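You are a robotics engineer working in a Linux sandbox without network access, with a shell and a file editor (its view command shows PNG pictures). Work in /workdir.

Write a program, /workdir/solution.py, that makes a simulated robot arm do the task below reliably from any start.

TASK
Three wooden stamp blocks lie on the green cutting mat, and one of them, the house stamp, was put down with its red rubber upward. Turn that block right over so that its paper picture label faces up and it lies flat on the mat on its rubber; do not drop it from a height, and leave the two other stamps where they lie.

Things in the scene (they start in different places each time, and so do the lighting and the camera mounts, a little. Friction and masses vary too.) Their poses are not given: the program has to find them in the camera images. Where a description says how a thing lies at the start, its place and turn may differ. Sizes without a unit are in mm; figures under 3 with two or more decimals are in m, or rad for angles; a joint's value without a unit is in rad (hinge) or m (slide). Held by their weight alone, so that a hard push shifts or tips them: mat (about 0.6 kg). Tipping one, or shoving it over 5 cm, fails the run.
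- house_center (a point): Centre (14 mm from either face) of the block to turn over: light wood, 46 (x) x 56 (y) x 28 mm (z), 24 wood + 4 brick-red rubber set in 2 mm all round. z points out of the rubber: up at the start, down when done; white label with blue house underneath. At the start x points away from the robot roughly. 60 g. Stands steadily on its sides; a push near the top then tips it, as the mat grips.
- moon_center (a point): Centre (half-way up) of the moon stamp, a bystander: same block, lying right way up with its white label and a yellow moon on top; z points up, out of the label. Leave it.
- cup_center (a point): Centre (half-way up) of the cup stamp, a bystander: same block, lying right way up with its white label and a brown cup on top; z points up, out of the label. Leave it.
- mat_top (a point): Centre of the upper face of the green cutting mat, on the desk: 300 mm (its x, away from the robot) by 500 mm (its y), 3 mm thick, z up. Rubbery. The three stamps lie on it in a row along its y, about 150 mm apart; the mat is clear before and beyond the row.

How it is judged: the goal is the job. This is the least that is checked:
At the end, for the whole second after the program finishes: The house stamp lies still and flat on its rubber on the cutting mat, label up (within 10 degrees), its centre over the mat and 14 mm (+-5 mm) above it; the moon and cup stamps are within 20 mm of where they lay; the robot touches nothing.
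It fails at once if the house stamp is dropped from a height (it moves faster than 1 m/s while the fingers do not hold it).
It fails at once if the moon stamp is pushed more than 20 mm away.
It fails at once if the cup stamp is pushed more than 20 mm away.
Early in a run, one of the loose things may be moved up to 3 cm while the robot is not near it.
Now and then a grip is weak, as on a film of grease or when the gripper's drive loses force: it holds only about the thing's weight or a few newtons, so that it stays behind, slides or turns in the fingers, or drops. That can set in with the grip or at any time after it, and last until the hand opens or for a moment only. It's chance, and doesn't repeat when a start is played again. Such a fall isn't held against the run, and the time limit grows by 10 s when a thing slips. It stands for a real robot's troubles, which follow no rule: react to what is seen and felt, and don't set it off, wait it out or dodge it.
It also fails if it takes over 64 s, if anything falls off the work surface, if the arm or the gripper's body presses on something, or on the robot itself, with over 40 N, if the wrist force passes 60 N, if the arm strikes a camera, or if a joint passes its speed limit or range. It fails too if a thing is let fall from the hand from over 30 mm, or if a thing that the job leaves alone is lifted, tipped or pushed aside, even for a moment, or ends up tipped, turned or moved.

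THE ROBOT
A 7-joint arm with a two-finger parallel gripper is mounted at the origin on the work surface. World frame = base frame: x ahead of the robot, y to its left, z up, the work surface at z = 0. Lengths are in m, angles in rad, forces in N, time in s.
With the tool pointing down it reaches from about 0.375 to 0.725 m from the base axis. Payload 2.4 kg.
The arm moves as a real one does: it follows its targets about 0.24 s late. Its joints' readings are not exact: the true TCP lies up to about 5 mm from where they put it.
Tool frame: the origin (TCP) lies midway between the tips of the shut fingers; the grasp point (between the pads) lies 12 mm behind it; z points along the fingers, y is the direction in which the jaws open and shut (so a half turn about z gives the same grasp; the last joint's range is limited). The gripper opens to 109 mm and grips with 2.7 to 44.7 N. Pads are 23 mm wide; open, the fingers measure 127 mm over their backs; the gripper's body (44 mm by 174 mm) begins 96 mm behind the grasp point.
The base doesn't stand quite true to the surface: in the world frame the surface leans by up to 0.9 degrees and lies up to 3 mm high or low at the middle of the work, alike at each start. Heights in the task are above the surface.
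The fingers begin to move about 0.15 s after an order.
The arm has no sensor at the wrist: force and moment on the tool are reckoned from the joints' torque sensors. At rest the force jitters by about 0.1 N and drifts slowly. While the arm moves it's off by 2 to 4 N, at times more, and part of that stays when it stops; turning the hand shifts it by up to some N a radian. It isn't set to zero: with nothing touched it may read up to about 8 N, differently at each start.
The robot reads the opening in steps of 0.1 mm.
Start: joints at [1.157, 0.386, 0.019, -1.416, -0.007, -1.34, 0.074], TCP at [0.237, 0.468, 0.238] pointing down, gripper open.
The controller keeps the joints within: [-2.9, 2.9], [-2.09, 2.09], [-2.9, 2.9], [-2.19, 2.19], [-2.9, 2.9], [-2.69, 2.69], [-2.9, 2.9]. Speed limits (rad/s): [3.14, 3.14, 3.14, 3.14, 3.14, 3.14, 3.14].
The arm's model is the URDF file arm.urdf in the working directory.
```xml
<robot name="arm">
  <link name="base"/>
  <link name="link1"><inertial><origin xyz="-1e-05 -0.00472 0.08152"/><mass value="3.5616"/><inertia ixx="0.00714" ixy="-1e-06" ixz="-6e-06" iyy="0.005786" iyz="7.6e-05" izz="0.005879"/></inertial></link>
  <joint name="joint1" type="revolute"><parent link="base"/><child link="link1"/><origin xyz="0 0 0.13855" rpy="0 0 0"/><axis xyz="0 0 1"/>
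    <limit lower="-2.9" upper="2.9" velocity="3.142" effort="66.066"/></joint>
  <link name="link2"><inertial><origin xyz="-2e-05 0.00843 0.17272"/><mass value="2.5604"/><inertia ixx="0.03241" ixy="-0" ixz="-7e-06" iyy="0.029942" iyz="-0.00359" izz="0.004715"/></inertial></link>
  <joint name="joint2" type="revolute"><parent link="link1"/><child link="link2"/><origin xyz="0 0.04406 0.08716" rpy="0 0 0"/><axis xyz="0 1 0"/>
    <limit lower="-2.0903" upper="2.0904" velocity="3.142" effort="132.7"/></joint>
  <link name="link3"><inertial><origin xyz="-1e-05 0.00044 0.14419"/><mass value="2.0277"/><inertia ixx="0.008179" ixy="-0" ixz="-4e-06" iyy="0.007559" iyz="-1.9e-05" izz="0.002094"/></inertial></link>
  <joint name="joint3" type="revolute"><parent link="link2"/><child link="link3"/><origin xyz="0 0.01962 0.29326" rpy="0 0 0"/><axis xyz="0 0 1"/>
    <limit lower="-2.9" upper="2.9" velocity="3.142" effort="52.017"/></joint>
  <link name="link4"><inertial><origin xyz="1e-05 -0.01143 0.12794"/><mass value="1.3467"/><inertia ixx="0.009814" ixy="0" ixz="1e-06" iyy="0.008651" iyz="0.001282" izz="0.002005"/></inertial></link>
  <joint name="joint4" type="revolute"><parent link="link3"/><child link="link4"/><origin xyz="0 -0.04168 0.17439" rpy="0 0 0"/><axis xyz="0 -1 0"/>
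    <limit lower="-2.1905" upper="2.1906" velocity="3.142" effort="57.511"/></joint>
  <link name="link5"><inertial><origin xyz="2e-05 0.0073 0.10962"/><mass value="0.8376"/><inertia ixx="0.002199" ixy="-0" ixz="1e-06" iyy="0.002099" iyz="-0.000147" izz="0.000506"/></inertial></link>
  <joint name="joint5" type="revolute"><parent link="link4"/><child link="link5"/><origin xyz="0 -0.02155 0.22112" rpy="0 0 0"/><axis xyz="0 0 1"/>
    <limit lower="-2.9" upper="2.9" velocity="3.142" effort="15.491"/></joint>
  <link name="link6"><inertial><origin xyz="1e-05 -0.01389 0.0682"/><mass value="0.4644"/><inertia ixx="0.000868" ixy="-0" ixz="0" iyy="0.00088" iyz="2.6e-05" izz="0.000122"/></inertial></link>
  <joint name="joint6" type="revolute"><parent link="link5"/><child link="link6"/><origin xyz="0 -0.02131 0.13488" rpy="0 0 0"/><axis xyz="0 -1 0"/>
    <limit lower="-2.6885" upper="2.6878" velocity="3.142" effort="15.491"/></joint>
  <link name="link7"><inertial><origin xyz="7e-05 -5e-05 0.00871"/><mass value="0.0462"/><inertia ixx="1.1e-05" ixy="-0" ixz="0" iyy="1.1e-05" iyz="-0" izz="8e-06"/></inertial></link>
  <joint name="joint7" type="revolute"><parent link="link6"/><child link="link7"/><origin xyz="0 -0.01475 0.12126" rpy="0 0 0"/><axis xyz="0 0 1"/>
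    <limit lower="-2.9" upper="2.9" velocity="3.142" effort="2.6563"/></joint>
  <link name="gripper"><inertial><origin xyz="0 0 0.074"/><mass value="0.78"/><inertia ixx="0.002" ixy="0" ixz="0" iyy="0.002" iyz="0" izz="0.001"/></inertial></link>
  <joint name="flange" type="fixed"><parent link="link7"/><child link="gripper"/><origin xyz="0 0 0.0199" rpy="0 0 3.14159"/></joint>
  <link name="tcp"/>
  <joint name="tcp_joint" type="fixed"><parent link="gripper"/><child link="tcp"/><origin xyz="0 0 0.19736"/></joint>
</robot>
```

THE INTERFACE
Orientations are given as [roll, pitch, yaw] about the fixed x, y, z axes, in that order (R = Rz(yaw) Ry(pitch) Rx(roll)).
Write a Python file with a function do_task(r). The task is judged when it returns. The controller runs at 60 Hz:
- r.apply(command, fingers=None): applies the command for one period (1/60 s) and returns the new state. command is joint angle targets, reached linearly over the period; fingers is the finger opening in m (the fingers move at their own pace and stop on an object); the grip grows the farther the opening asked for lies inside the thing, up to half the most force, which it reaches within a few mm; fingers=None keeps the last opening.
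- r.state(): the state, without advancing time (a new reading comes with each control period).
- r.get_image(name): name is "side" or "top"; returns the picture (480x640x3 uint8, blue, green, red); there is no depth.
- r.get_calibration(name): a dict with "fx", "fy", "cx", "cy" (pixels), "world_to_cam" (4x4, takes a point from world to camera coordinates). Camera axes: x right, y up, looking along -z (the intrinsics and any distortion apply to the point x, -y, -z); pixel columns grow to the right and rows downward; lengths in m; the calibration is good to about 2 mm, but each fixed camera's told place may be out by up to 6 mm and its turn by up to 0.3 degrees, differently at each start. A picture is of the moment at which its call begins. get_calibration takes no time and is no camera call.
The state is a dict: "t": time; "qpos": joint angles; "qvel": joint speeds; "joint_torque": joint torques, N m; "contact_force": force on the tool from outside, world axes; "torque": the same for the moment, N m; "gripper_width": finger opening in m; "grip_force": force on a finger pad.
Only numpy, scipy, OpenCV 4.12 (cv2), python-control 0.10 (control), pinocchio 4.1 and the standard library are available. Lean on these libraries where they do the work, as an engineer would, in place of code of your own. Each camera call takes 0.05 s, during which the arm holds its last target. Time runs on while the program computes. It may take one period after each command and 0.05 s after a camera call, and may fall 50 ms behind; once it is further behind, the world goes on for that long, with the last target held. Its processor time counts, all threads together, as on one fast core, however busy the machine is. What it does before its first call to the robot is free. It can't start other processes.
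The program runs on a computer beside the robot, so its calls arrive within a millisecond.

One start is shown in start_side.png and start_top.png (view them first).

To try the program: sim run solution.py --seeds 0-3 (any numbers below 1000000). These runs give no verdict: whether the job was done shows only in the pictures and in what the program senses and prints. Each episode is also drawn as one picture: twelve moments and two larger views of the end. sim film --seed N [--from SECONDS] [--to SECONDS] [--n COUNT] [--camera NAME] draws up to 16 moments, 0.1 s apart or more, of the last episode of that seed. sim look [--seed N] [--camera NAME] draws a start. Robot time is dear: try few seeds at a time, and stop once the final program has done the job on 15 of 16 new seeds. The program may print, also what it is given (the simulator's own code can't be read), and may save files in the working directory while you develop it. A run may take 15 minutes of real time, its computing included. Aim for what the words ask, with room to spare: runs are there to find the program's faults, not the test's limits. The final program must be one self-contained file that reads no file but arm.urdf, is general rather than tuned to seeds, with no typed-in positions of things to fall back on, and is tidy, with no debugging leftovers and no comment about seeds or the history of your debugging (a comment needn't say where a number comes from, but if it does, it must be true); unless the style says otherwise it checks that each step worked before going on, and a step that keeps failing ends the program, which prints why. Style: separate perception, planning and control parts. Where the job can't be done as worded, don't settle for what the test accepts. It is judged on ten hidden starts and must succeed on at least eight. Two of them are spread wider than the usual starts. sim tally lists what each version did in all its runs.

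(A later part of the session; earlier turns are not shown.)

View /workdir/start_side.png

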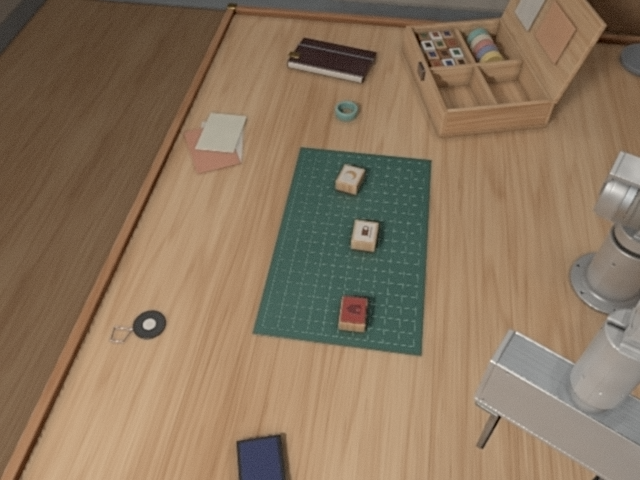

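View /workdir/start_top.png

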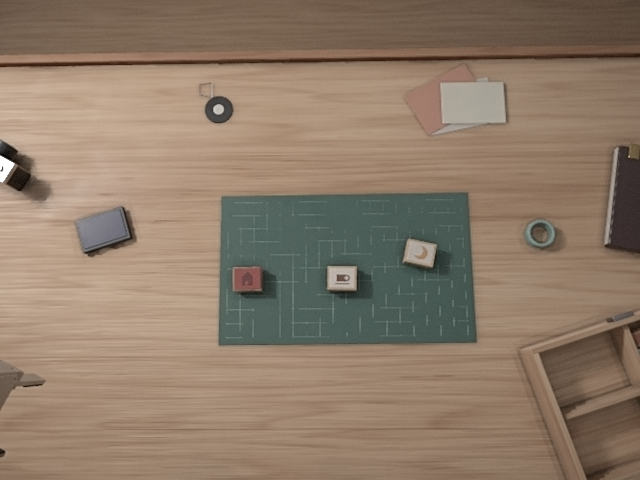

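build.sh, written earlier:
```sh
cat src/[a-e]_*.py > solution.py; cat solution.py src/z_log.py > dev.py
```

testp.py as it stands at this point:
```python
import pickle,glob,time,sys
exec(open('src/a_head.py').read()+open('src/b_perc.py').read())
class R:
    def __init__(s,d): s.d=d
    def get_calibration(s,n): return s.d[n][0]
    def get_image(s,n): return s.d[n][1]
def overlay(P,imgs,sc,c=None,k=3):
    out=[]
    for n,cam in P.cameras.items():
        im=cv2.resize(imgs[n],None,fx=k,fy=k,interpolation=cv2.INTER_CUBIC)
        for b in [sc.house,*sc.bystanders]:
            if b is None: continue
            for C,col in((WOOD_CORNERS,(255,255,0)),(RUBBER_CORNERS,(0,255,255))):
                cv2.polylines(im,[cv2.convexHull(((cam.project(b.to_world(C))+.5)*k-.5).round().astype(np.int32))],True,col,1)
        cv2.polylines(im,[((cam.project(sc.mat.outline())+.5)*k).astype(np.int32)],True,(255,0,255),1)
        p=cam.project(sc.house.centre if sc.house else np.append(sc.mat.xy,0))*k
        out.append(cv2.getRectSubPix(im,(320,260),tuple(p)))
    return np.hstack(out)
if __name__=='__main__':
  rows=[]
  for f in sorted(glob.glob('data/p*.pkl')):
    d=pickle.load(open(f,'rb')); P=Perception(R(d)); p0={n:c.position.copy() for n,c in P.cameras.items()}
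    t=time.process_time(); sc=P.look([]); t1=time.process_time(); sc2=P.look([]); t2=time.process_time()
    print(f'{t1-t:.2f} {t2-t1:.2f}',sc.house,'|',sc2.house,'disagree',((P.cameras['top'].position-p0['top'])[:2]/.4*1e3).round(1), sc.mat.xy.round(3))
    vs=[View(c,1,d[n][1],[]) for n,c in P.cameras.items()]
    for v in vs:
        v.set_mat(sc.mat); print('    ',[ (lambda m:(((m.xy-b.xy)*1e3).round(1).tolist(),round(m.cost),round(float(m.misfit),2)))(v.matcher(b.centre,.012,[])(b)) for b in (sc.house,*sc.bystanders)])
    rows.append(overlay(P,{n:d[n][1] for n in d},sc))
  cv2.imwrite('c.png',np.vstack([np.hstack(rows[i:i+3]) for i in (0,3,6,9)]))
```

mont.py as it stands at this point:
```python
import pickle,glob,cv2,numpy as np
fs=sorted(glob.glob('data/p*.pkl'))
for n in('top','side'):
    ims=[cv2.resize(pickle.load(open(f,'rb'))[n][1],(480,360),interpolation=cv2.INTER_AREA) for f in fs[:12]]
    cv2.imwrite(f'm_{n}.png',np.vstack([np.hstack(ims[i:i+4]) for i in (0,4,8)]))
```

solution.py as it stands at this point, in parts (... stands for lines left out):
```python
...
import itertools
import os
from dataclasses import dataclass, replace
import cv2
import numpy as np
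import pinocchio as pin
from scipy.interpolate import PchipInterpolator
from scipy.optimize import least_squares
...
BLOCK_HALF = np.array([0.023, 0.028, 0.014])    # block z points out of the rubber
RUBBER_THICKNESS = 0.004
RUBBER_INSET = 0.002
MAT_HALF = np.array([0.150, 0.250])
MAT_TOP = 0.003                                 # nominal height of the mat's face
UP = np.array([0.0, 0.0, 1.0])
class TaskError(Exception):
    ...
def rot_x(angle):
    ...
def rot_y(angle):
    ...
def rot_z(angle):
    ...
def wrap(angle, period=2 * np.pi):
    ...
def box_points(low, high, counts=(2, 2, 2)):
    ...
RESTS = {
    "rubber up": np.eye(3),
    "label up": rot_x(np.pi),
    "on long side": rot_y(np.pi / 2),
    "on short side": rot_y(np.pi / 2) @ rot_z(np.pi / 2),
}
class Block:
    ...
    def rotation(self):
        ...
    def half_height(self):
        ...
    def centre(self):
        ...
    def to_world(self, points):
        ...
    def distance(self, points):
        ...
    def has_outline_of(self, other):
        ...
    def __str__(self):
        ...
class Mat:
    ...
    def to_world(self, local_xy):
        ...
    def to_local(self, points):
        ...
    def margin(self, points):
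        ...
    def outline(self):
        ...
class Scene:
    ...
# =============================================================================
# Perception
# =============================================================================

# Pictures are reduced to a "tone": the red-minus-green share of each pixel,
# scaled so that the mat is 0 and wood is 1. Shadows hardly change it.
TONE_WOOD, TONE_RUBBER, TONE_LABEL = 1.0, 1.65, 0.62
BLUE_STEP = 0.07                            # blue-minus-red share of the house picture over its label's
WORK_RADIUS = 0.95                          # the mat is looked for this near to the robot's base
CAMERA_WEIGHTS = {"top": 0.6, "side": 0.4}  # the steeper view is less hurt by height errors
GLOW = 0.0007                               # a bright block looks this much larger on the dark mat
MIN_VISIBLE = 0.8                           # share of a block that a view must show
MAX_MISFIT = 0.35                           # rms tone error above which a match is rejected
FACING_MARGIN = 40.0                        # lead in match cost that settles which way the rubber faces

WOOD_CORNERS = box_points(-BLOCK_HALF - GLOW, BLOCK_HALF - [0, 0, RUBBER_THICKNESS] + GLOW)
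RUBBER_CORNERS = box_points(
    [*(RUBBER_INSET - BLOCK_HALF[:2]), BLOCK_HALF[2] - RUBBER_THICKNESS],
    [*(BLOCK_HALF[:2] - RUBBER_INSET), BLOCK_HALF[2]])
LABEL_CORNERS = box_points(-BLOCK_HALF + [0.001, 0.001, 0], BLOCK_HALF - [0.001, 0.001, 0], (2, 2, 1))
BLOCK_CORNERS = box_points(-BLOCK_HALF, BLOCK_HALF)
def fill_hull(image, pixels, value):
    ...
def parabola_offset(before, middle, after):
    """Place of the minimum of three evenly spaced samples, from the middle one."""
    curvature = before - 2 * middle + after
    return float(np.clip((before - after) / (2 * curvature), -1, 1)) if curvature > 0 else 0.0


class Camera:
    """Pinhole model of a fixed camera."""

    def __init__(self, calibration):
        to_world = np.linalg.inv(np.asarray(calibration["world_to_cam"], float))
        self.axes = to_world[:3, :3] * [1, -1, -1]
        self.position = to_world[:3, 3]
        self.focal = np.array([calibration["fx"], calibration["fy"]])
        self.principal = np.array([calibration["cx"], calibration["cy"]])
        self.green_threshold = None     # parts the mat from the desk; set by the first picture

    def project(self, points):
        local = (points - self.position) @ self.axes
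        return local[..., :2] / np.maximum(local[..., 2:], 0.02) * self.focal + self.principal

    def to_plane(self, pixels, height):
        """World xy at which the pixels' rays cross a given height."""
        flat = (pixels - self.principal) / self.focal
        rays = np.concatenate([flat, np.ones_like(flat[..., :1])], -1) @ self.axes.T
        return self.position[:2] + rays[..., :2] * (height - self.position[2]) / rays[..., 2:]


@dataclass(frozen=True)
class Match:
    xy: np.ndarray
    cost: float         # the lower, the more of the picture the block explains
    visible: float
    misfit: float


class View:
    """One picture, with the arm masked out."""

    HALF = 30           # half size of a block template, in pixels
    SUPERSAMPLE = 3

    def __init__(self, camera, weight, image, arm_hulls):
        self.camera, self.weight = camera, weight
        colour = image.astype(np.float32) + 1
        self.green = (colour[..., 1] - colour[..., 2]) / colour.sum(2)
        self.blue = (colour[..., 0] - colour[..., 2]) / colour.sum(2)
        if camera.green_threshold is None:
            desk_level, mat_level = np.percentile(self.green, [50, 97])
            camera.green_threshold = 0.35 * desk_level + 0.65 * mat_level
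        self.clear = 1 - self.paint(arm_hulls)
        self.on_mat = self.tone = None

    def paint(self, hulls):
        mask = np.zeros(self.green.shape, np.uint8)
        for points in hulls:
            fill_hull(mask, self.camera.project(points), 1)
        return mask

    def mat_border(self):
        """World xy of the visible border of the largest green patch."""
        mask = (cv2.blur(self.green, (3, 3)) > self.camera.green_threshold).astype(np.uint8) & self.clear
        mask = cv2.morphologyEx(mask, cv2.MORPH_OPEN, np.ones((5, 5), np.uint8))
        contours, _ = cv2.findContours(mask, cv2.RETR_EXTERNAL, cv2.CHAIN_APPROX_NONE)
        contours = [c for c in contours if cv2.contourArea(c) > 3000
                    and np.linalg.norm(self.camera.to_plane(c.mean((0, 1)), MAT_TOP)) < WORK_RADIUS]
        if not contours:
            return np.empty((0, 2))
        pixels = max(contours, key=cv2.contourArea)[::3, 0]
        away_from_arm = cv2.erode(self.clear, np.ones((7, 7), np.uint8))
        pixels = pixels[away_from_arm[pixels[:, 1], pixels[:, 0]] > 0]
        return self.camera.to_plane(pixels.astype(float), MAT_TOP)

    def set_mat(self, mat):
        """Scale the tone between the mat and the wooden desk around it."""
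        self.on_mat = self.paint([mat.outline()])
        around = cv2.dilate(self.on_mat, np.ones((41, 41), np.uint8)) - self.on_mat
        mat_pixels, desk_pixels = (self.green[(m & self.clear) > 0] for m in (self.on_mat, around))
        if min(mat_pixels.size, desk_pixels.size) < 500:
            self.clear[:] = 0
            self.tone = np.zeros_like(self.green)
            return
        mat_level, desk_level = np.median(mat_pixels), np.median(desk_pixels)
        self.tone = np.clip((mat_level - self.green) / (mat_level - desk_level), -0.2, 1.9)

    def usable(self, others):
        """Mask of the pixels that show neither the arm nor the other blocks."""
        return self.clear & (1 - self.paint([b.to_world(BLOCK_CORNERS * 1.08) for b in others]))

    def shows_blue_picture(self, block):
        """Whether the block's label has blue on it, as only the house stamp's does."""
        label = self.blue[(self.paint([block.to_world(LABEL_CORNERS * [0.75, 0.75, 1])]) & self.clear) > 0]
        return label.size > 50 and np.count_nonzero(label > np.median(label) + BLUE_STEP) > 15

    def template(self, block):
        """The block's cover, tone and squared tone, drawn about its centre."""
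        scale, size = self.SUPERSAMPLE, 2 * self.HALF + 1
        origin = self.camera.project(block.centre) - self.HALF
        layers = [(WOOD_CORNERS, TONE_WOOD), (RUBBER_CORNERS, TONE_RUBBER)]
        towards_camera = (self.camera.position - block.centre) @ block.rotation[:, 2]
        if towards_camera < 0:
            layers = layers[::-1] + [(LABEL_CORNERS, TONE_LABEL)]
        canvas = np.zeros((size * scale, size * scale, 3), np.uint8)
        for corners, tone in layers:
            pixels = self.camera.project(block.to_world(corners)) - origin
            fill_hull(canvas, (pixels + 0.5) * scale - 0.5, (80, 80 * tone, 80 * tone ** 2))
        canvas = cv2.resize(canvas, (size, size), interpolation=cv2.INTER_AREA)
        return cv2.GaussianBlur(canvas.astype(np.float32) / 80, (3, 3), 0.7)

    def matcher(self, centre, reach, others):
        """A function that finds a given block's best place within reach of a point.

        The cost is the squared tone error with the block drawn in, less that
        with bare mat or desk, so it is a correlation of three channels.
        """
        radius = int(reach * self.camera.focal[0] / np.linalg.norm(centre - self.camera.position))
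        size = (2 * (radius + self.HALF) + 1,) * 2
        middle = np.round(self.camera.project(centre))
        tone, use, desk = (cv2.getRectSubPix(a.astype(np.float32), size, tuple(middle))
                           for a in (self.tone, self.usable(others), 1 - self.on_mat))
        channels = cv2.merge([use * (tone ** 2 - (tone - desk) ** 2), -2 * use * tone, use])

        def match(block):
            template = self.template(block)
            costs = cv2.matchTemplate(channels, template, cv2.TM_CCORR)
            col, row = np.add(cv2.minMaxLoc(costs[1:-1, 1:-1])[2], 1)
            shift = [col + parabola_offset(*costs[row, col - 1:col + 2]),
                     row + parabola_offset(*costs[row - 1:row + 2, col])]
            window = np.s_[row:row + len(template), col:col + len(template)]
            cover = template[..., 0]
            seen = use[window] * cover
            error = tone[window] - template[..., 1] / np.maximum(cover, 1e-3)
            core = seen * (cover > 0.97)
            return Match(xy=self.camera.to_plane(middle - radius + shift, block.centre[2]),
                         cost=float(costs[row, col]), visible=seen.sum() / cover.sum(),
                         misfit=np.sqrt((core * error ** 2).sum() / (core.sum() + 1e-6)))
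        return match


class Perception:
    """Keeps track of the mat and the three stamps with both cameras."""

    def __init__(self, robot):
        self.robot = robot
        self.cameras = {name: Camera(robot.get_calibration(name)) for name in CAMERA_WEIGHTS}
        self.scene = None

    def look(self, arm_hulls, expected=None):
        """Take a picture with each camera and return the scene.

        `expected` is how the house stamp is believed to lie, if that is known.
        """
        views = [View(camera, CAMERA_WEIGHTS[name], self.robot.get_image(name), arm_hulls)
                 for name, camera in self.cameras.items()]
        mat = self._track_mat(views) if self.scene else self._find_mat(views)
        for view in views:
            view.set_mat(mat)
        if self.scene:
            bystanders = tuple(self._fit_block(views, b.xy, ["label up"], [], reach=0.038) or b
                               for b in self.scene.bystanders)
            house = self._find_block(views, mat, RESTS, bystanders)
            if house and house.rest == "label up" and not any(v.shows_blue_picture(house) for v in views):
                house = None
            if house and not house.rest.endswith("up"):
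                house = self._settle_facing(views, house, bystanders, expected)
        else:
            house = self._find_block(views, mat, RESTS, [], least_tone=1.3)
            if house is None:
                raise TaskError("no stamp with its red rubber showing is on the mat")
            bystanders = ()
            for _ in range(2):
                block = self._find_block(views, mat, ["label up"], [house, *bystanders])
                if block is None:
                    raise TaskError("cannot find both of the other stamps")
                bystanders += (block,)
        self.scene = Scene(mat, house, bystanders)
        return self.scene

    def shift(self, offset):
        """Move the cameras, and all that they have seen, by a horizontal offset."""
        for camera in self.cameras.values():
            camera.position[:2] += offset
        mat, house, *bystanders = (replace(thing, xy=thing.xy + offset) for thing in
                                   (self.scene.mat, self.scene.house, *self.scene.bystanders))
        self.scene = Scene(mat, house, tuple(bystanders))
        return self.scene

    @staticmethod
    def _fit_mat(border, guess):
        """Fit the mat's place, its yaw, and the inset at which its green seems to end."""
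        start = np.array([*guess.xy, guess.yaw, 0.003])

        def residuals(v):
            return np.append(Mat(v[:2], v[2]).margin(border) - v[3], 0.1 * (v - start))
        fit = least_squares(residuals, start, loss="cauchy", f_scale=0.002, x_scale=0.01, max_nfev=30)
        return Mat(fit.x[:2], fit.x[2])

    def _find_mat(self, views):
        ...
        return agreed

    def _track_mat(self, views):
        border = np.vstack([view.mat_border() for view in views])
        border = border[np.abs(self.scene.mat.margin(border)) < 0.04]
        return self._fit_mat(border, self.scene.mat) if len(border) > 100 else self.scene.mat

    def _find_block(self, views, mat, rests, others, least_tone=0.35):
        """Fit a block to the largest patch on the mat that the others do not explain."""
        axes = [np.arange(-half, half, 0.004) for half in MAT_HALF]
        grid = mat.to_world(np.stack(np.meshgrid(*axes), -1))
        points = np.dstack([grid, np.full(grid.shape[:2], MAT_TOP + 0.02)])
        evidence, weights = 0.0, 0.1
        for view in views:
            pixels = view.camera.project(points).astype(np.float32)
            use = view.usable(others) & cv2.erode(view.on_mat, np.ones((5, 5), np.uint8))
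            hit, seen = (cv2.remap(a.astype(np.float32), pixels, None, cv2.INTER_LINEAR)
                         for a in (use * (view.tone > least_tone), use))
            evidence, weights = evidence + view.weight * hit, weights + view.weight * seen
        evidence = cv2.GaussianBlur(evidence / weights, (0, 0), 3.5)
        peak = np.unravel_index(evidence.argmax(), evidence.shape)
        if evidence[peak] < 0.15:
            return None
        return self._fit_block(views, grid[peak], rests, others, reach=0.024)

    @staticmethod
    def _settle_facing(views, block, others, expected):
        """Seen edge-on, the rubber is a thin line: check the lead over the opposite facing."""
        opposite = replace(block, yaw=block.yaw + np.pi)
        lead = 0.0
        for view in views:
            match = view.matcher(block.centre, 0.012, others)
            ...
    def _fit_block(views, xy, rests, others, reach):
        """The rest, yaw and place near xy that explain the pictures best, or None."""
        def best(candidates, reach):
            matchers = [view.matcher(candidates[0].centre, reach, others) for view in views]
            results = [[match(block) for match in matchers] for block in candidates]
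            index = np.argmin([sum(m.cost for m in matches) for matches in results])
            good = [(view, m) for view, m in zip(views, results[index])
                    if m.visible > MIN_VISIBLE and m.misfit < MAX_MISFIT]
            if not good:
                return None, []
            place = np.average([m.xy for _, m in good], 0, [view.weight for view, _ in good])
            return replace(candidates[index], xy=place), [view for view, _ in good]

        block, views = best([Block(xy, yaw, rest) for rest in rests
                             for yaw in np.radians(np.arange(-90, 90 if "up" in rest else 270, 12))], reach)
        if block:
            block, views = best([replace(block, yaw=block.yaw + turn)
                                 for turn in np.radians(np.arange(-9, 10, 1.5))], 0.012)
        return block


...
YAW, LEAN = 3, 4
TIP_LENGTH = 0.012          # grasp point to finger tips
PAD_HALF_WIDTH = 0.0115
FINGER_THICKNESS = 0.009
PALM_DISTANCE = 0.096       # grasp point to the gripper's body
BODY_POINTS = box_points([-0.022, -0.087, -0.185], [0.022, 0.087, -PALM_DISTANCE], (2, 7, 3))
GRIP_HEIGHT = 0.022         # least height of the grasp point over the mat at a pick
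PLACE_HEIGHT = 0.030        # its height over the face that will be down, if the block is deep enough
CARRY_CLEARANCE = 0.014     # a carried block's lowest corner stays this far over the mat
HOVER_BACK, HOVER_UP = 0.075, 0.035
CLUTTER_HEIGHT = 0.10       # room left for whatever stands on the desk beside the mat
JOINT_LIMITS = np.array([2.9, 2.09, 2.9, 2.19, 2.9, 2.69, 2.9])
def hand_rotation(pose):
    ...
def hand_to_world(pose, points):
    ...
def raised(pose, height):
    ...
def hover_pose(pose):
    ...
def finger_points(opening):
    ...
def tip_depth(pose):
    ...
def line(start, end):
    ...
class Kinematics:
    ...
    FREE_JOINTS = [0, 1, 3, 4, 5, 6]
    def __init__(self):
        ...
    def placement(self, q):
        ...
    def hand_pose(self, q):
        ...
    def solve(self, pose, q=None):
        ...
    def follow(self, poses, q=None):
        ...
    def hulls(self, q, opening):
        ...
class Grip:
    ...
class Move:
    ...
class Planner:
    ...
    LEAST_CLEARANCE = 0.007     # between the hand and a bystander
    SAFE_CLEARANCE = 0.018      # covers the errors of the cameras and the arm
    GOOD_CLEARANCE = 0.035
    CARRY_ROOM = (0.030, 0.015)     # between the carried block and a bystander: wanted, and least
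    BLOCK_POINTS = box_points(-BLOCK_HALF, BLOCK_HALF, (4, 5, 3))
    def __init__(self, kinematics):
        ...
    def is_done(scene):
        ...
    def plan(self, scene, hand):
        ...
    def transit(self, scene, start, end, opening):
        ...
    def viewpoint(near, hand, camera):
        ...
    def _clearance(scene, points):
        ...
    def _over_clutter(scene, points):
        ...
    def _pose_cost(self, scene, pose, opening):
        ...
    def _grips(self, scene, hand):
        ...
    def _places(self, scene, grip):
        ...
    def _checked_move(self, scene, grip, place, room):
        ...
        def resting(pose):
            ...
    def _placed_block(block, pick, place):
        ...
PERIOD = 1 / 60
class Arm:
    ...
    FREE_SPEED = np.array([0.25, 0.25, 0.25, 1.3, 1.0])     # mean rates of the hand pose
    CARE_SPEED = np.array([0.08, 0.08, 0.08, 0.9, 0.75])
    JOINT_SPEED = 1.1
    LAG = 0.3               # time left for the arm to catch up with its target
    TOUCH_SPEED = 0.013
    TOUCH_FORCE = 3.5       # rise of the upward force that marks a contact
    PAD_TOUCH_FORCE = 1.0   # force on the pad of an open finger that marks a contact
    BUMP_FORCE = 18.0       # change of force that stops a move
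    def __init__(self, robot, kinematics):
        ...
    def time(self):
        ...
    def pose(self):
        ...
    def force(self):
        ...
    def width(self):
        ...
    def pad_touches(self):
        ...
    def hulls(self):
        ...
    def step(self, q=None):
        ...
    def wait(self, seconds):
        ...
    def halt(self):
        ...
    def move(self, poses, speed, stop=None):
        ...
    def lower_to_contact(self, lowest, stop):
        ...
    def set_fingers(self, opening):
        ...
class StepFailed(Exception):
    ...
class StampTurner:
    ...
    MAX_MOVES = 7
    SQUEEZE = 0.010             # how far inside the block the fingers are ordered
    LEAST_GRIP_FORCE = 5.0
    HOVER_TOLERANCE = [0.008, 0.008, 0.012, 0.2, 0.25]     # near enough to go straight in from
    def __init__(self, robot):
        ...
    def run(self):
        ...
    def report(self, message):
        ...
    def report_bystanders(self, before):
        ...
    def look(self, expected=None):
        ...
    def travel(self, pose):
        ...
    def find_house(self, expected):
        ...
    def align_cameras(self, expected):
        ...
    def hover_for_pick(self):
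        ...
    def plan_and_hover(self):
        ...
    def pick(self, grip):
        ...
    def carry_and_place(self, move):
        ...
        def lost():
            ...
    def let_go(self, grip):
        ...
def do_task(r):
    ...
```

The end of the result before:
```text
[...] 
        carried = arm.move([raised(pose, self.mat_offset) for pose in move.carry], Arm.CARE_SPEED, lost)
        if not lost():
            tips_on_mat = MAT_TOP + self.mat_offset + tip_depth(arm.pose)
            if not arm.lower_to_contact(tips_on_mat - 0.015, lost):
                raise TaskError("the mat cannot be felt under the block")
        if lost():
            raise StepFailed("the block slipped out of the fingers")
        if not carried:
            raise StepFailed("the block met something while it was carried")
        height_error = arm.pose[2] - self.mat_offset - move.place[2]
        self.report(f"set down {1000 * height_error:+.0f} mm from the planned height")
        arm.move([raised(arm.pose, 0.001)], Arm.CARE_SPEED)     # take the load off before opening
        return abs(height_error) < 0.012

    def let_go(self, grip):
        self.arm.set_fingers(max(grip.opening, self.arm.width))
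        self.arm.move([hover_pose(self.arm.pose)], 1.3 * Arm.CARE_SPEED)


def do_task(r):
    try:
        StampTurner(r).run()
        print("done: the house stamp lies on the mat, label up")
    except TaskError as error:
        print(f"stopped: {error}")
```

```bash
cd /workdir; python3 - <<'E'
def sub(f,*pairs):
    s=open(f).read()
    for a,b in pairs:
        assert a in s,a
        s=s.replace(a,b)
    open(f,'w').write(s)
s=open('src/b_perc.py').read()
sub('src/b_perc.py',
("MAX_MISFIT = 0.35 ","MAX_MISFIT = 0.40 "),
("    misfit: float\n","    misfit: float\n    spill: float        # high if the match is only part of a larger patch, such as a sheet of paper\n"),
('''            return Match(''','''            inner, outer = (cv2.dilate((cover > 0.05).astype(np.uint8), np.ones((k, k))) for k in (3, 9))
            ring = (outer - inner) * use[window]
            return Match('''),
("(core.sum() + 1e-6)))","(core.sum() + 1e-6)),\n                         spill=(ring * (tone[window] > BLOCK_TONE)).sum() / (ring.sum() + 1e-6))"),
("BLUE_STEP =","BLOCK_TONE, RED_TONE = 0.35, 1.35           # least tones of any part of a block, and of its rubber\nBLUE_STEP ="),
("least_tone=1.3)","least_tone=RED_TONE)"),("least_tone=0.35","least_tone=BLOCK_TONE"),
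("Fit a block to the largest patch on the mat that the others do not explain.","Fit a block to each large patch on the mat that the others do not explain; the best, or None."),
(s[s.index("        peak = np.unravel"):s.index("    @staticmethod\n    def _settle")],
'''        peaks = np.argwhere((evidence == cv2.dilate(evidence, np.ones((15, 15))))
                            & (evidence > max(0.15, 0.5 * evidence.max())))
        peaks = sorted(map(tuple, peaks), key=lambda peak: -evidence[peak])[:5]
        fits = [self._fit_block(views, grid[peak], rests, others, reach=0.024) for peak in peaks]
        return min(fits, key=lambda fit: fit[1], default=[None])[0]

'''),
("reach=0.038) or b","reach=0.038)[0] or b"),
('''that explain the pictures best, or None."""''','''that explain the pictures best.

        Returns the block (None if no view shows one well) and how poor the fit is.
        """'''),
("                return None, []\n","                return None, [], np.inf\n"),
("            return replace(candidates[index], xy=place), [view for view, _ in good]\n",
"            poorness = np.mean([m.misfit + m.spill for _, m in good])\n            return replace(candidates[index], xy=place), [view for view, _ in good], poorness\n"),
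(s[s.index("        block, views = best([Block"):],
'''        coarse = [Block(xy, yaw, rest) for rest in rests
                  for yaw in np.radians(np.arange(-90, 90 if rest.endswith("up") else 270, 12))]
        block, views, poorness = best(coarse, reach)
        if block:
            fine = [replace(block, yaw=block.yaw + turn) for turn in np.radians(np.arange(-9, 10, 1.5))]
            block, views, poorness = best(fine, 0.012)
        return block, poorness


'''),
('''        fit = least_squares(residuals, start, loss="cauchy", f_scale=0.002, x_scale=0.01, max_nfev=30)
        return Mat(fit.x[:2], fit.x[2])''','''        values = start
        for scale in (0.01, 0.002):
            values = least_squares(residuals, values, loss="cauchy", f_scale=scale, x_scale=0.01, max_nfev=20).x
        return Mat(values[:2], values[2])'''))
E
sh build.sh
cat > testq.py <<'E'
import pickle,glob,time,copy
exec(open('solution.py').read())
class R:
    def __init__(s,d): s.d=d
    def get_calibration(s,n): return s.d[n][0]
    def get_image(s,n): return s.d[n][1]
rng=np.random.default_rng(1)
def err(a,b): return max([np.linalg.norm(a.house.xy-b.house.xy)]+[min(np.linalg.norm(x.xy-y.xy) for y in a.bystanders) for x in b.bystanders])*1e3
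for f in sorted(glob.glob('data/p*.pkl')):
    d=pickle.load(open(f,'rb')); P=Perception(R(d)); t=time.process_time(); sc=P.look([]); t=time.process_time()-t; o=[f'{t:.2f}s']
    a=rng.uniform(0,6.3); off=.03*np.array([np.cos(a),np.sin(a)])
    P.scene=Scene(replace(sc.mat,xy=sc.mat.xy+off),sc.house,tuple(replace(b,xy=b.xy+off) for b in sc.bystanders)); s2=P.look([]); o.append(f'moved {err(s2,sc):.1f} mat {np.linalg.norm(s2.mat.xy-sc.mat.xy)*1e3:.1f}')
    for k in range(3):
        e=copy.deepcopy(d); c=sc.mat.to_world(np.array([.15,-.22]))+[rng.uniform(-.01,.03),0]
        if min(np.linalg.norm(b.xy-c) for b in(sc.house,*sc.bystanders))<.13: continue
        for n,cam in P.cameras.items():
            for col,dx,yw in(((128,140,188),0,.5),((178,184,184),[.03,0,-.0][k],0)):
                pts=box_points([-.05,-.07,0],[.05,.07,0],(2,2,1))@rot_z(yw).T+[c[0]+dx,c[1]-.02,.003]; fill_hull(e[n][1],cam.project(pts),col)
        try:
            Q=Perception(R(e)); s3=Q.look([]); s4=Q.look([]); o.append(f'paper {err(s3,sc):.1f} {err(s4,sc):.1f}')
        except Exception as x: o.append(repr(x))
    for gain in([.85,1,1.12],[1.12,1,.88],[.5,.5,.5],[1.35,1.35,1.35]):
        e={n:(d[n][0],np.clip(d[n][1]*np.array(gain),0,255).astype('uint8')) for n in d}
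        try: o.append(f'{err(Perception(R(e)).look([]),sc):.1f}')
        except Exception as x: o.append(repr(x))
    print(*o)
E
python3 testq.py; python3 face.py | cut -c1-60 | grep -c none
```

```text
0.63s moved 0.0 mat 0.3 paper 0.0 0.0 paper 0.0 0.0 paper 0.0 0.0 0.1 0.1 0.0 0.1
0.58s moved 0.0 mat 0.0 paper 0.0 0.0 paper 0.0 0.0 paper 0.0 0.0 0.1 0.1 0.1 0.1
0.56s moved 0.0 mat 0.2 paper 0.0 0.0 paper 0.0 0.0 paper 0.0 0.0 0.1 0.1 0.0 0.0
0.56s moved 30.0 mat 0.0 paper 0.0 0.3 paper 0.0 0.3 paper 0.0 0.2 0.0 0.1 0.0 0.0
0.56s moved 0.0 mat 0.0 paper 0.0 0.0 paper 0.0 0.0 paper 0.0 0.0 0.1 0.2 0.1 0.1
0.53s moved 0.0 mat 0.2 paper 0.0 0.0 paper 0.0 0.0 0.0 0.1 0.0 0.1
0.55s moved 0.0 mat 0.0 paper 0.0 0.0 paper 0.0 0.0 paper 0.0 0.0 0.0 0.1 0.0 0.1
0.53s moved 0.0 mat 0.2 paper 0.0 0.0 paper 0.0 0.0 paper 0.0 0.0 0.0 0.1 0.0 0.0
0.55s moved 0.0 mat 0.4 paper 0.0 0.0 paper 0.0 0.0 paper 0.0 0.0 0.2 0.2 0.0 0.2
0.54s moved 0.0 mat 0.1 paper 0.0 0.0 paper 0.0 0.0 paper 0.0 0.0 0.1 0.1 0.0 0.1
0.56s moved 0.0 mat 0.1 paper 0.0 0.0 paper 0.0 0.0 paper 0.0 0.0 0.0 0.1 0.0 0.0
0.57s moved 0.0 mat 0.2 paper 0.0 0.0 paper 0.0 0.0 paper 0.0 0.0 0.1 0.1 0.0 0.0
0.56s moved 0.0 mat 0.1 paper 0.0 0.0 paper 0.0 0.0 paper 0.0 0.0 0.1 0.1 0.0 0.0
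0.54s moved 0.0 mat 0.0 paper 0.0 1.1 paper 0.0 1.1 paper 0.0 1.1 0.1 0.2 0.0 0.0
0
```

```bash
cd /workdir; python3 - <<'E'
s=open('src/b_perc.py').read()
old=s[s.index("            bystanders = tuple(self._fit_block"):s.index("            house = self._find_block(views, mat, RESTS, bystanders)")]
s=s.replace(old,"            bystanders = tuple(self._track_bystander(views, b) for b in self.scene.bystanders)\n")
s=s.replace('''    def _find_block(self''','''    def _track_bystander(self, views, block):
        """The block's new pose, or its old one if it is hidden."""
        others = [b for b in (self.scene.house, *self.scene.bystanders) if b and b is not block]
        return self._fit_block(views, block.xy, ["label up"], others, reach=0.038)[0] or block

    def _find_block(self''')
open('src/b_perc.py','w').write(s)
E
sh build.sh; sed -i 's/,sc.house,tuple(replace(b,xy=b.xy+off) for b in sc.bystanders))/,sc.house,tuple(replace(b,xy=b.xy+off) for b in sc.bystanders))/' testq.py; python3 testq.py | cut -c1-26 | paste -s; python3 -m pyflakes solution.py; awk 'length>115' solution.py; sim run solution.py --seeds 100-107
```

```text
0.54s moved 0.0 mat 0.3 pa	0.53s moved 0.0 mat 0.0 pa	0.53s moved 0.0 mat 0.2 pa	0.53s moved 0.0 mat 0.0 pa	0.54s moved 0.0 mat 0.0 pa	0.55s moved 0.0 mat 0.2 pa	0.52s moved 0.0 mat 0.0 pa	0.51s moved 0.0 mat 0.2 pa	0.54s moved 0.0 mat 0.4 pa	0.52s moved 0.0 mat 0.1 pa	0.52s moved 0.0 mat 0.1 pa	0.53s moved 0.0 mat 0.2 pa	0.53s moved 0.0 mat 0.1 pa	0.52s moved 0.0 mat 0.0 pa
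seed 100: ran (29.77 s, 2.33 s of it while the program computed)
  peaks (forces smoothed over 0.04 s; joint_speed as a share of its limit): {'wrist_N': 8.42, 'joint_speed': 0.57}
  printed:
    [ 0.6 s] house stamp rubber up at (0.540, -0.080), yaw -4 deg
    [13.0 s] set down -5 mm from the planned height
    [16.1 s] house stamp on short side at (0.545, -0.087), yaw -99 deg
    [25.3 s] set down +2 mm from the planned height
    [28.5 s] house stamp label up at (0.544, -0.081), yaw -9 deg
    [28.5 s] the other stamps were last seen within 1 mm of where they lay
    done: the house stamp lies on the mat, label up
seed 101: ran (30.71 s, 3.38 s of it while the program computed)
  peaks (forces smoothed over 0.04 s; joint_speed as a share of its limit): {'wrist_N': 8.92, 'joint_speed': 0.55}
  printed:
    [ 0.8 s] house stamp rubber up at (0.681, 0.044), yaw -7 deg
    [13.3 s] set down -0 mm from the planned height
    [16.7 s] house stamp on short side at (0.639, 0.039), yaw 93 deg
    [25.9 s] set down +4 mm from the planned height
    [29.4 s] house stamp label up at (0.635, 0.046), yaw 4 deg
    [29.4 s] the other stamps were last seen within 0 mm of where they lay
    done: the house stamp lies on the mat, label up
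seed 102: ran (28.98 s, 2.42 s of it while the program computed)
  peaks (forces smoothed over 0.04 s; joint_speed as a share of its limit): {'wrist_N': 6.29, 'joint_speed': 0.59}
  printed:
    [ 0.7 s] house stamp rubber up at (0.469, 0.034), yaw 12 deg
    [12.2 s] set down -1 mm from the planned height
    [15.3 s] house stamp on short side at (0.466, 0.041), yaw -87 deg
    [24.5 s] set down +4 mm from the planned height
    [27.7 s] house stamp label up at (0.460, 0.062), yaw 7 deg
    [27.7 s] the other stamps were last seen within 1 mm of where they lay
    done: the house stamp lies on the mat, label up
seed 103: ran (29.87 s, 3.08 s of it while the program computed)
  peaks (forces smoothed over 0.04 s; joint_speed as a share of its limit): {'wrist_N': 8.24, 'joint_speed': 0.57}
  printed:
    [ 0.6 s] house stamp rubber up at (0.525, -0.216), yaw -9 deg
    [12.7 s] set down +8 mm from the planned height
    [16.2 s] house stamp on short side at (0.518, -0.149), yaw -105 deg
    [25.1 s] set down +6 mm from the planned height
    [28.6 s] house stamp label up at (0.534, -0.137), yaw -14 deg
    [28.6 s] the other stamps were last seen within 1 mm of where they lay
    done: the house stamp lies on the mat, label up
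seed 104: ran (29.71 s, 2.42 s of it while the program computed)
  peaks (forces smoothed over 0.04 s; joint_speed as a share of its limit): {'wrist_N': 6.95, 'joint_speed': 0.51}
  printed:
    [ 0.7 s] house stamp rubber up at (0.692, 0.006), yaw -36 deg
    [13.0 s] set down +6 mm from the planned height
    [16.1 s] house stamp on short side at (0.650, 0.044), yaw 95 deg
    [25.3 s] set down +2 mm from the planned height
    [28.4 s] house stamp label up at (0.637, 0.072), yaw 6 deg
    [28.4 s] the other stamps were last seen within 2 mm of where they lay
    done: the house stamp lies on the mat, label up
seed 105: ran (28.91 s, 2.42 s of it while the program computed)
  peaks (forces smoothed over 0.04 s; joint_speed as a share of its limit): {'wrist_N': 9.2, 'joint_speed': 0.61}
  printed:
    [ 0.7 s] house stamp rubber up at (0.403, 0.166), yaw 7 deg
    [12.3 s] set down +2 mm from the planned height
    [15.5 s] house stamp on short side at (0.460, 0.173), yaw 110 deg
    [24.5 s] set down +5 mm from the planned height
    [27.6 s] house stamp label up at (0.453, 0.173), yaw 20 deg
    [27.6 s] the other stamps were last seen within 1 mm of where they lay
    done: the house stamp lies on the mat, label up
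seed 106: ran (29.83 s, 2.35 s of it while the program computed)
  peaks (forces smoothed over 0.04 s; joint_speed as a share of its limit): {'wrist_N': 8.19, 'joint_speed': 0.57}
  printed:
    [ 0.7 s] house stamp rubber up at (0.550, -0.128), yaw -11 deg
    [13.2 s] set down -3 mm from the planned height
    [16.3 s] house stamp on short side at (0.534, -0.084), yaw -96 deg
    [25.4 s] set down +2 mm from the planned height
    [28.5 s] house stamp label up at (0.531, -0.061), yaw -6 deg
    [28.5 s] the other stamps were last seen within 1 mm of where they lay
    done: the house stamp lies on the mat, label up
seed 107: ran (30.1 s, 2.43 s of it while the program computed)
  peaks (forces smoothed over 0.04 s; joint_speed as a share of its limit): {'wrist_N': 8.44, 'joint_speed': 0.59}
  printed:
    [ 0.7 s] house stamp rubber up at (0.485, -0.157), yaw 9 deg
    [13.2 s] set down -3 mm from the planned height
    [16.4 s] house stamp on short side at (0.478, -0.127), yaw -106 deg
    [25.6 s] set down +2 mm from the planned height
    [28.8 s] house stamp label up at (0.478, -0.123), yaw -14 deg
    [28.8 s] the other stamps were last seen within 2 mm of where they lay
    done: the house stamp lies on the mat, label up
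seed 100 drawn, picture: /workdir/pics/film_31_100.png
seed 101 drawn, picture: /workdir/pics/film_31_101.png
seed 102 drawn, picture: /workdir/pics/film_31_102.png
seed 103 drawn, picture: /workdir/pics/film_31_103.png
seed 104 drawn, picture: /workdir/pics/film_31_104.png
seed 105 drawn, picture: /workdir/pics/film_31_105.png
seed 106 drawn, picture: /workdir/pics/film_31_106.png
seed 107 drawn, picture: /workdir/pics/film_31_107.png
8 run
```

```bash
cd /workdir; sim run solution.py --seeds 108-115; python3 - <<'E'
import cv2,glob,numpy as np
T=[]
for s in range(100,116):
    im=cv2.imread(sorted(glob.glob(f'pics/film_*_{s}.png'))[-1])
    t=np.hstack([cv2.resize(im[:225,:300],(360,270)),cv2.resize(im[675:,600:],(360,270),interpolation=cv2.INTER_AREA)])[30:,:]
    t=np.hstack([cv2.resize(im[45:205,60:230],(240,226)),cv2.resize(im[675+90:675+410,600+120:600+460],(240,226),interpolation=cv2.INTER_AREA)])
    cv2.putText(t,str(s),(4,18),0,.6,(0,255,255),2); T.append(t)
cv2.imwrite('c.png',np.vstack([np.hstack(T[i:i+4]) for i in range(0,16,4)]))
E
```

View /workdir/c.png

```text
seed 108: ran (29.34 s, 2.42 s of it while the program computed)
  peaks (forces smoothed over 0.04 s; joint_speed as a share of its limit): {'wrist_N': 9.02, 'joint_speed': 0.59}
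  printed:
    [ 0.7 s] house stamp rubber up at (0.462, -0.048), yaw -6 deg
    [12.5 s] set down -1 mm from the planned height
    [15.7 s] house stamp on short side at (0.463, -0.051), yaw -94 deg
    [24.9 s] set down +3 mm from the planned height
    [28.0 s] house stamp label up at (0.461, -0.029), yaw -3 deg
    [28.0 s] the other stamps were last seen within 2 mm of where they lay
    done: the house stamp lies on the mat, label up
seed 109: ran (30.28 s, 2.53 s of it while the program computed)
  peaks (forces smoothed over 0.04 s; joint_speed as a share of its limit): {'wrist_N': 7.6, 'joint_speed': 0.55}
  printed:
    [ 0.7 s] house stamp rubber up at (0.569, -0.187), yaw 14 deg
    [13.6 s] set down -1 mm from the planned height
    [16.7 s] house stamp on short side at (0.560, -0.155), yaw -104 deg
    [25.8 s] set down +3 mm from the planned height
    [29.0 s] house stamp label up at (0.562, -0.132), yaw -12 deg
    [29.0 s] the other stamps were last seen within 1 mm of where they lay
    done: the house stamp lies on the mat, label up
seed 110: ran (31.42 s, 3.68 s of it while the program computed)
  peaks (forces smoothed over 0.04 s; joint_speed as a share of its limit): {'wrist_N': 7.96, 'joint_speed': 0.53}
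  printed:
    [ 0.8 s] house stamp rubber up at (0.639, -0.078), yaw 11 deg
    [14.0 s] set down -6 mm from the planned height
    [17.4 s] house stamp on short side at (0.637, -0.068), yaw -90 deg
    [26.7 s] set down +3 mm from the planned height
    [30.1 s] house stamp label up at (0.639, -0.058), yaw -3 deg
    [30.1 s] the other stamps were last seen within 2 mm of where they lay
    done: the house stamp lies on the mat, label up
seed 111: ran (29.36 s, 2.34 s of it while the program computed)
  peaks (forces smoothed over 0.04 s; joint_speed as a share of its limit): {'wrist_N': 7.2, 'joint_speed': 0.58}
  printed:
    [ 0.7 s] house stamp rubber up at (0.489, 0.088), yaw -11 deg
    [12.6 s] set down -7 mm from the planned height
    [15.7 s] house stamp on short side at (0.493, 0.095), yaw -78 deg
    [24.9 s] set down +2 mm from the planned height
    [28.1 s] house stamp label up at (0.487, 0.105), yaw 12 deg
    [28.1 s] the other stamps were last seen within 2 mm of where they lay
    done: the house stamp lies on the mat, label up
seed 112: ran (28.44 s, 2.39 s of it while the program computed)
  peaks (forces smoothed over 0.04 s; joint_speed as a share of its limit): {'wrist_N': 6.05, 'joint_speed': 0.58}
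  printed:
    [ 0.7 s] house stamp rubber up at (0.431, 0.165), yaw -6 deg
    [11.8 s] set down +0 mm from the planned height
    [14.9 s] house stamp on short side at (0.474, 0.138), yaw -75 deg
    [24.0 s] set down +5 mm from the planned height
    [27.1 s] house stamp label up at (0.473, 0.142), yaw 16 deg
    [27.1 s] the other stamps were last seen within 1 mm of where they lay
    done: the house stamp lies on the mat, label up
seed 113: ran (28.62 s, 2.36 s of it while the program computed)
  peaks (forces smoothed over 0.04 s; joint_speed as a share of its limit): {'wrist_N': 6.96, 'joint_speed': 0.61}
  printed:
    [ 0.7 s] house stamp rubber up at (0.567, 0.214), yaw -7 deg
    [12.1 s] set down +2 mm from the planned height
    [15.2 s] house stamp on short side at (0.586, 0.204), yaw 108 deg
    [24.2 s] set down +3 mm from the planned height
    [27.3 s] house stamp label up at (0.574, 0.190), yaw 16 deg
    [27.3 s] the other stamps were last seen within 1 mm of where they lay
    done: the house stamp lies on the mat, label up
seed 114: ran (29.67 s, 2.42 s of it while the program computed)
  peaks (forces smoothed over 0.04 s; joint_speed as a share of its limit): {'wrist_N': 5.7, 'joint_speed': 0.52}
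  printed:
    [ 0.7 s] house stamp rubber up at (0.631, 0.044), yaw -9 deg
    [13.0 s] set down -4 mm from the planned height
    [16.1 s] house stamp on short side at (0.634, 0.069), yaw -84 deg
    [25.2 s] set down +2 mm from the planned height
    [28.4 s] house stamp label up at (0.635, 0.093), yaw 7 deg
    [28.4 s] the other stamps were last seen within 2 mm of where they lay
    done: the house stamp lies on the mat, label up
seed 115: ran (28.08 s, 2.42 s of it while the program computed)
  peaks (forces smoothed over 0.04 s; joint_speed as a share of its limit): {'wrist_N': 6.21, 'joint_speed': 0.64}
  printed:
    [ 0.7 s] house stamp rubber up at (0.380, 0.220), yaw 9 deg
    [11.5 s] set down -0 mm from the planned height
    [14.6 s] house stamp on short side at (0.380, 0.240), yaw -58 deg
    [23.7 s] set down +6 mm from the planned height
    [26.8 s] house stamp label up at (0.380, 0.245), yaw 33 deg
    [26.8 s] the other stamps were last seen within 1 mm of where they lay
    done: the house stamp lies on the mat, label up
seed 108 drawn, picture: /workdir/pics/film_39_108.png
seed 109 drawn, picture: /workdir/pics/film_39_109.png
seed 110 drawn, picture: /workdir/pics/film_39_110.png
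seed 111 drawn, picture: /workdir/pics/film_39_111.png
seed 112 drawn, picture: /workdir/pics/film_39_112.png
seed 113 drawn, picture: /workdir/pics/film_39_113.png
seed 114 drawn, picture: /workdir/pics/film_39_114.png
seed 115 drawn, picture: /workdir/pics/film_39_115.png
8 run
```

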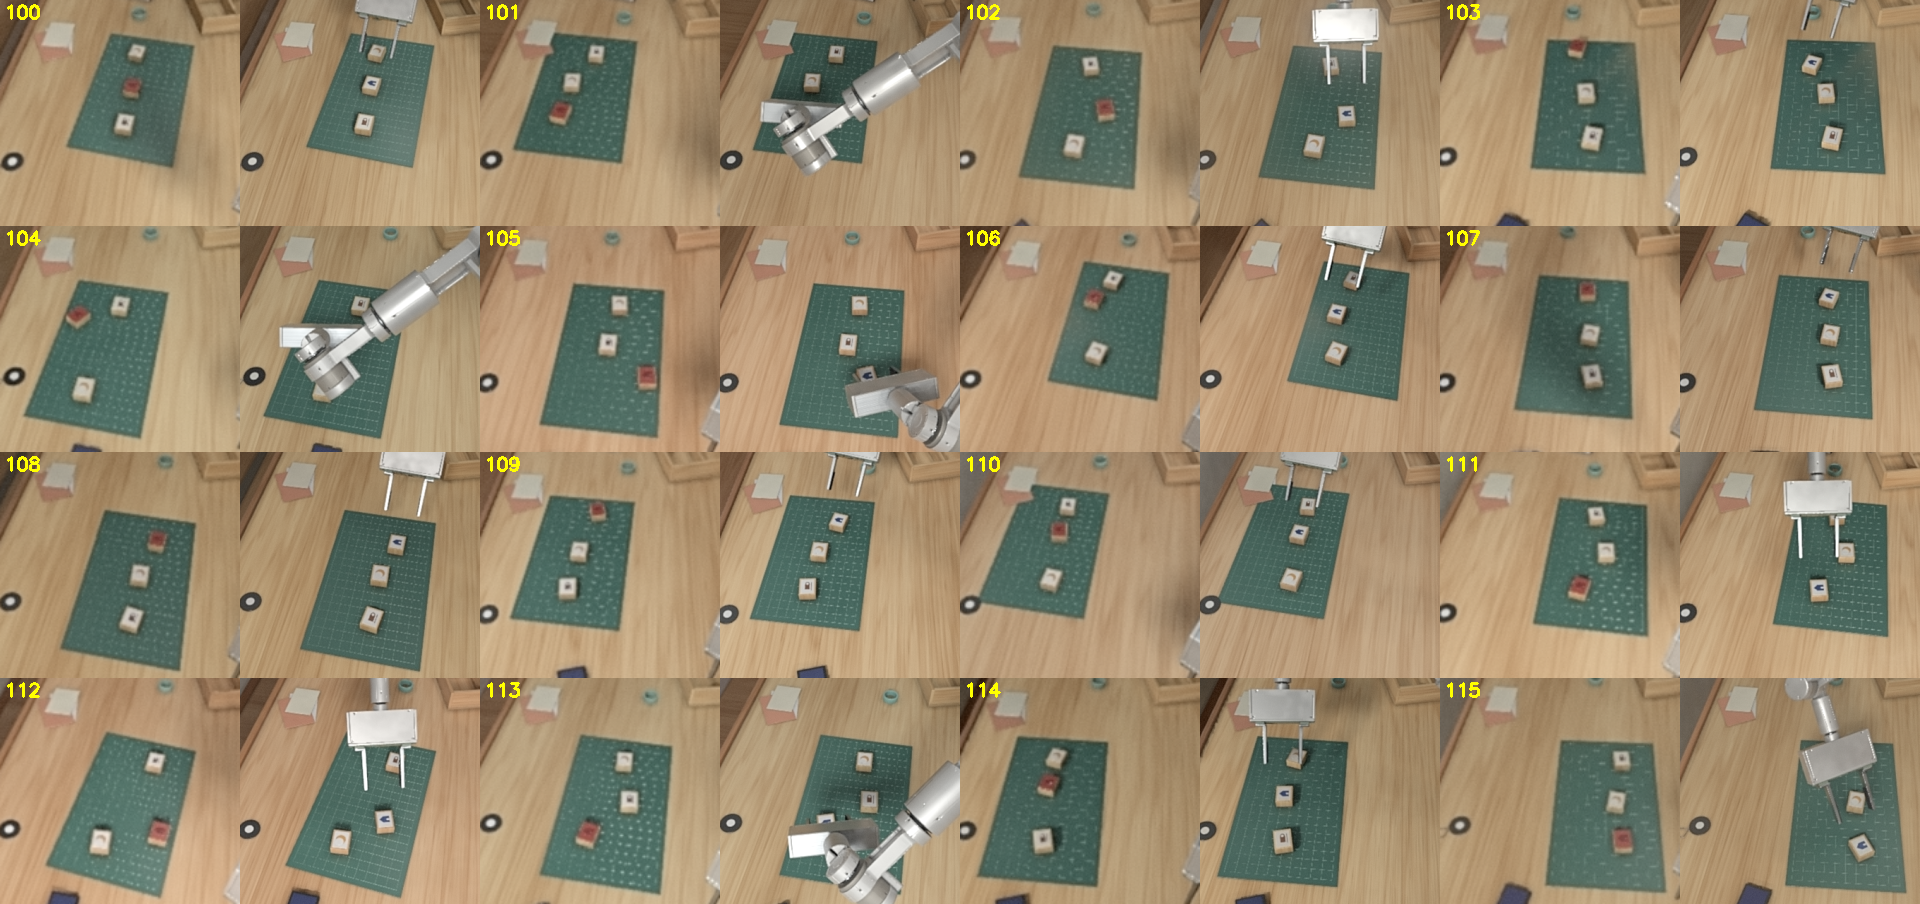

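```bash
cd /workdir; python3 - <<'E'
import cv2,glob,numpy as np
T=[cv2.imread(sorted(glob.glob(f'pics/film_*_{s}.png'))[-1])[675:,:600] for s in (101,104,105,113)]
cv2.imwrite('c.png',np.vstack([np.hstack(T[:2]),np.hstack(T[2:])]))
E
sim tally; grep -n -i -E 'seed|debug|todo' solution.py; wc -l solution.py
```

View /workdir/c.png

```text
version 1, probe.py: 14 runs, on seeds 0-13; peak wrist force 0 N, highest fall 0 mm, largest shift of a thing to be left alone 0 mm
version 2, dev.py: 1 runs, on seeds 0; peak wrist force 9 N, highest fall 0 mm, largest shift of a thing to be left alone 0 mm
version 3, dev.py: 4 runs, on seeds 1-4; peak wrist force 8 N, highest fall 0 mm, largest shift of a thing to be left alone 0 mm
version 4, inj.py: 4 runs, on seeds 5-8; peak wrist force 14 N, highest fall 7 mm, largest shift of a thing to be left alone 0 mm
version 5, solution.py as it stands: 16 runs, on seeds 100-115; peak wrist force 9 N, highest fall 0 mm, largest shift of a thing to be left alone 0 mm
1061 solution.py
```

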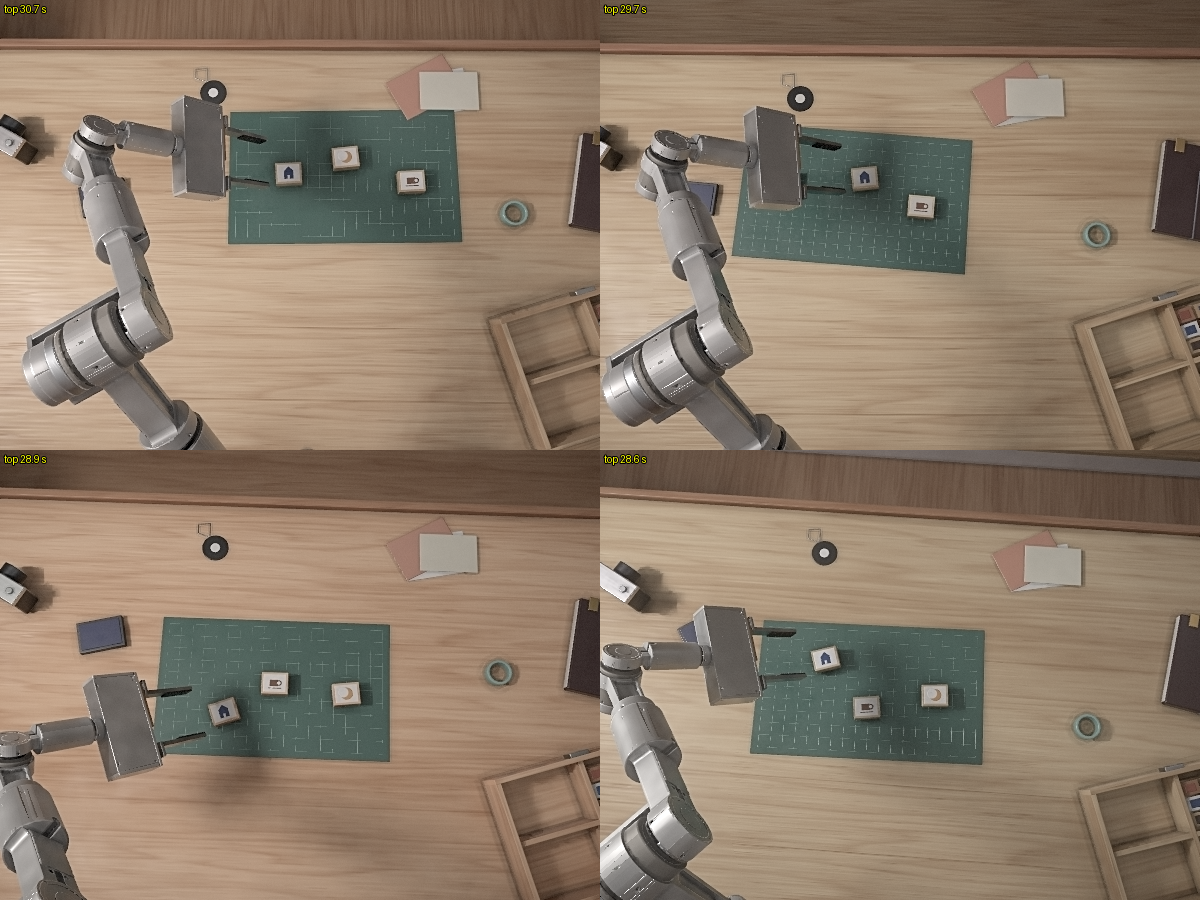

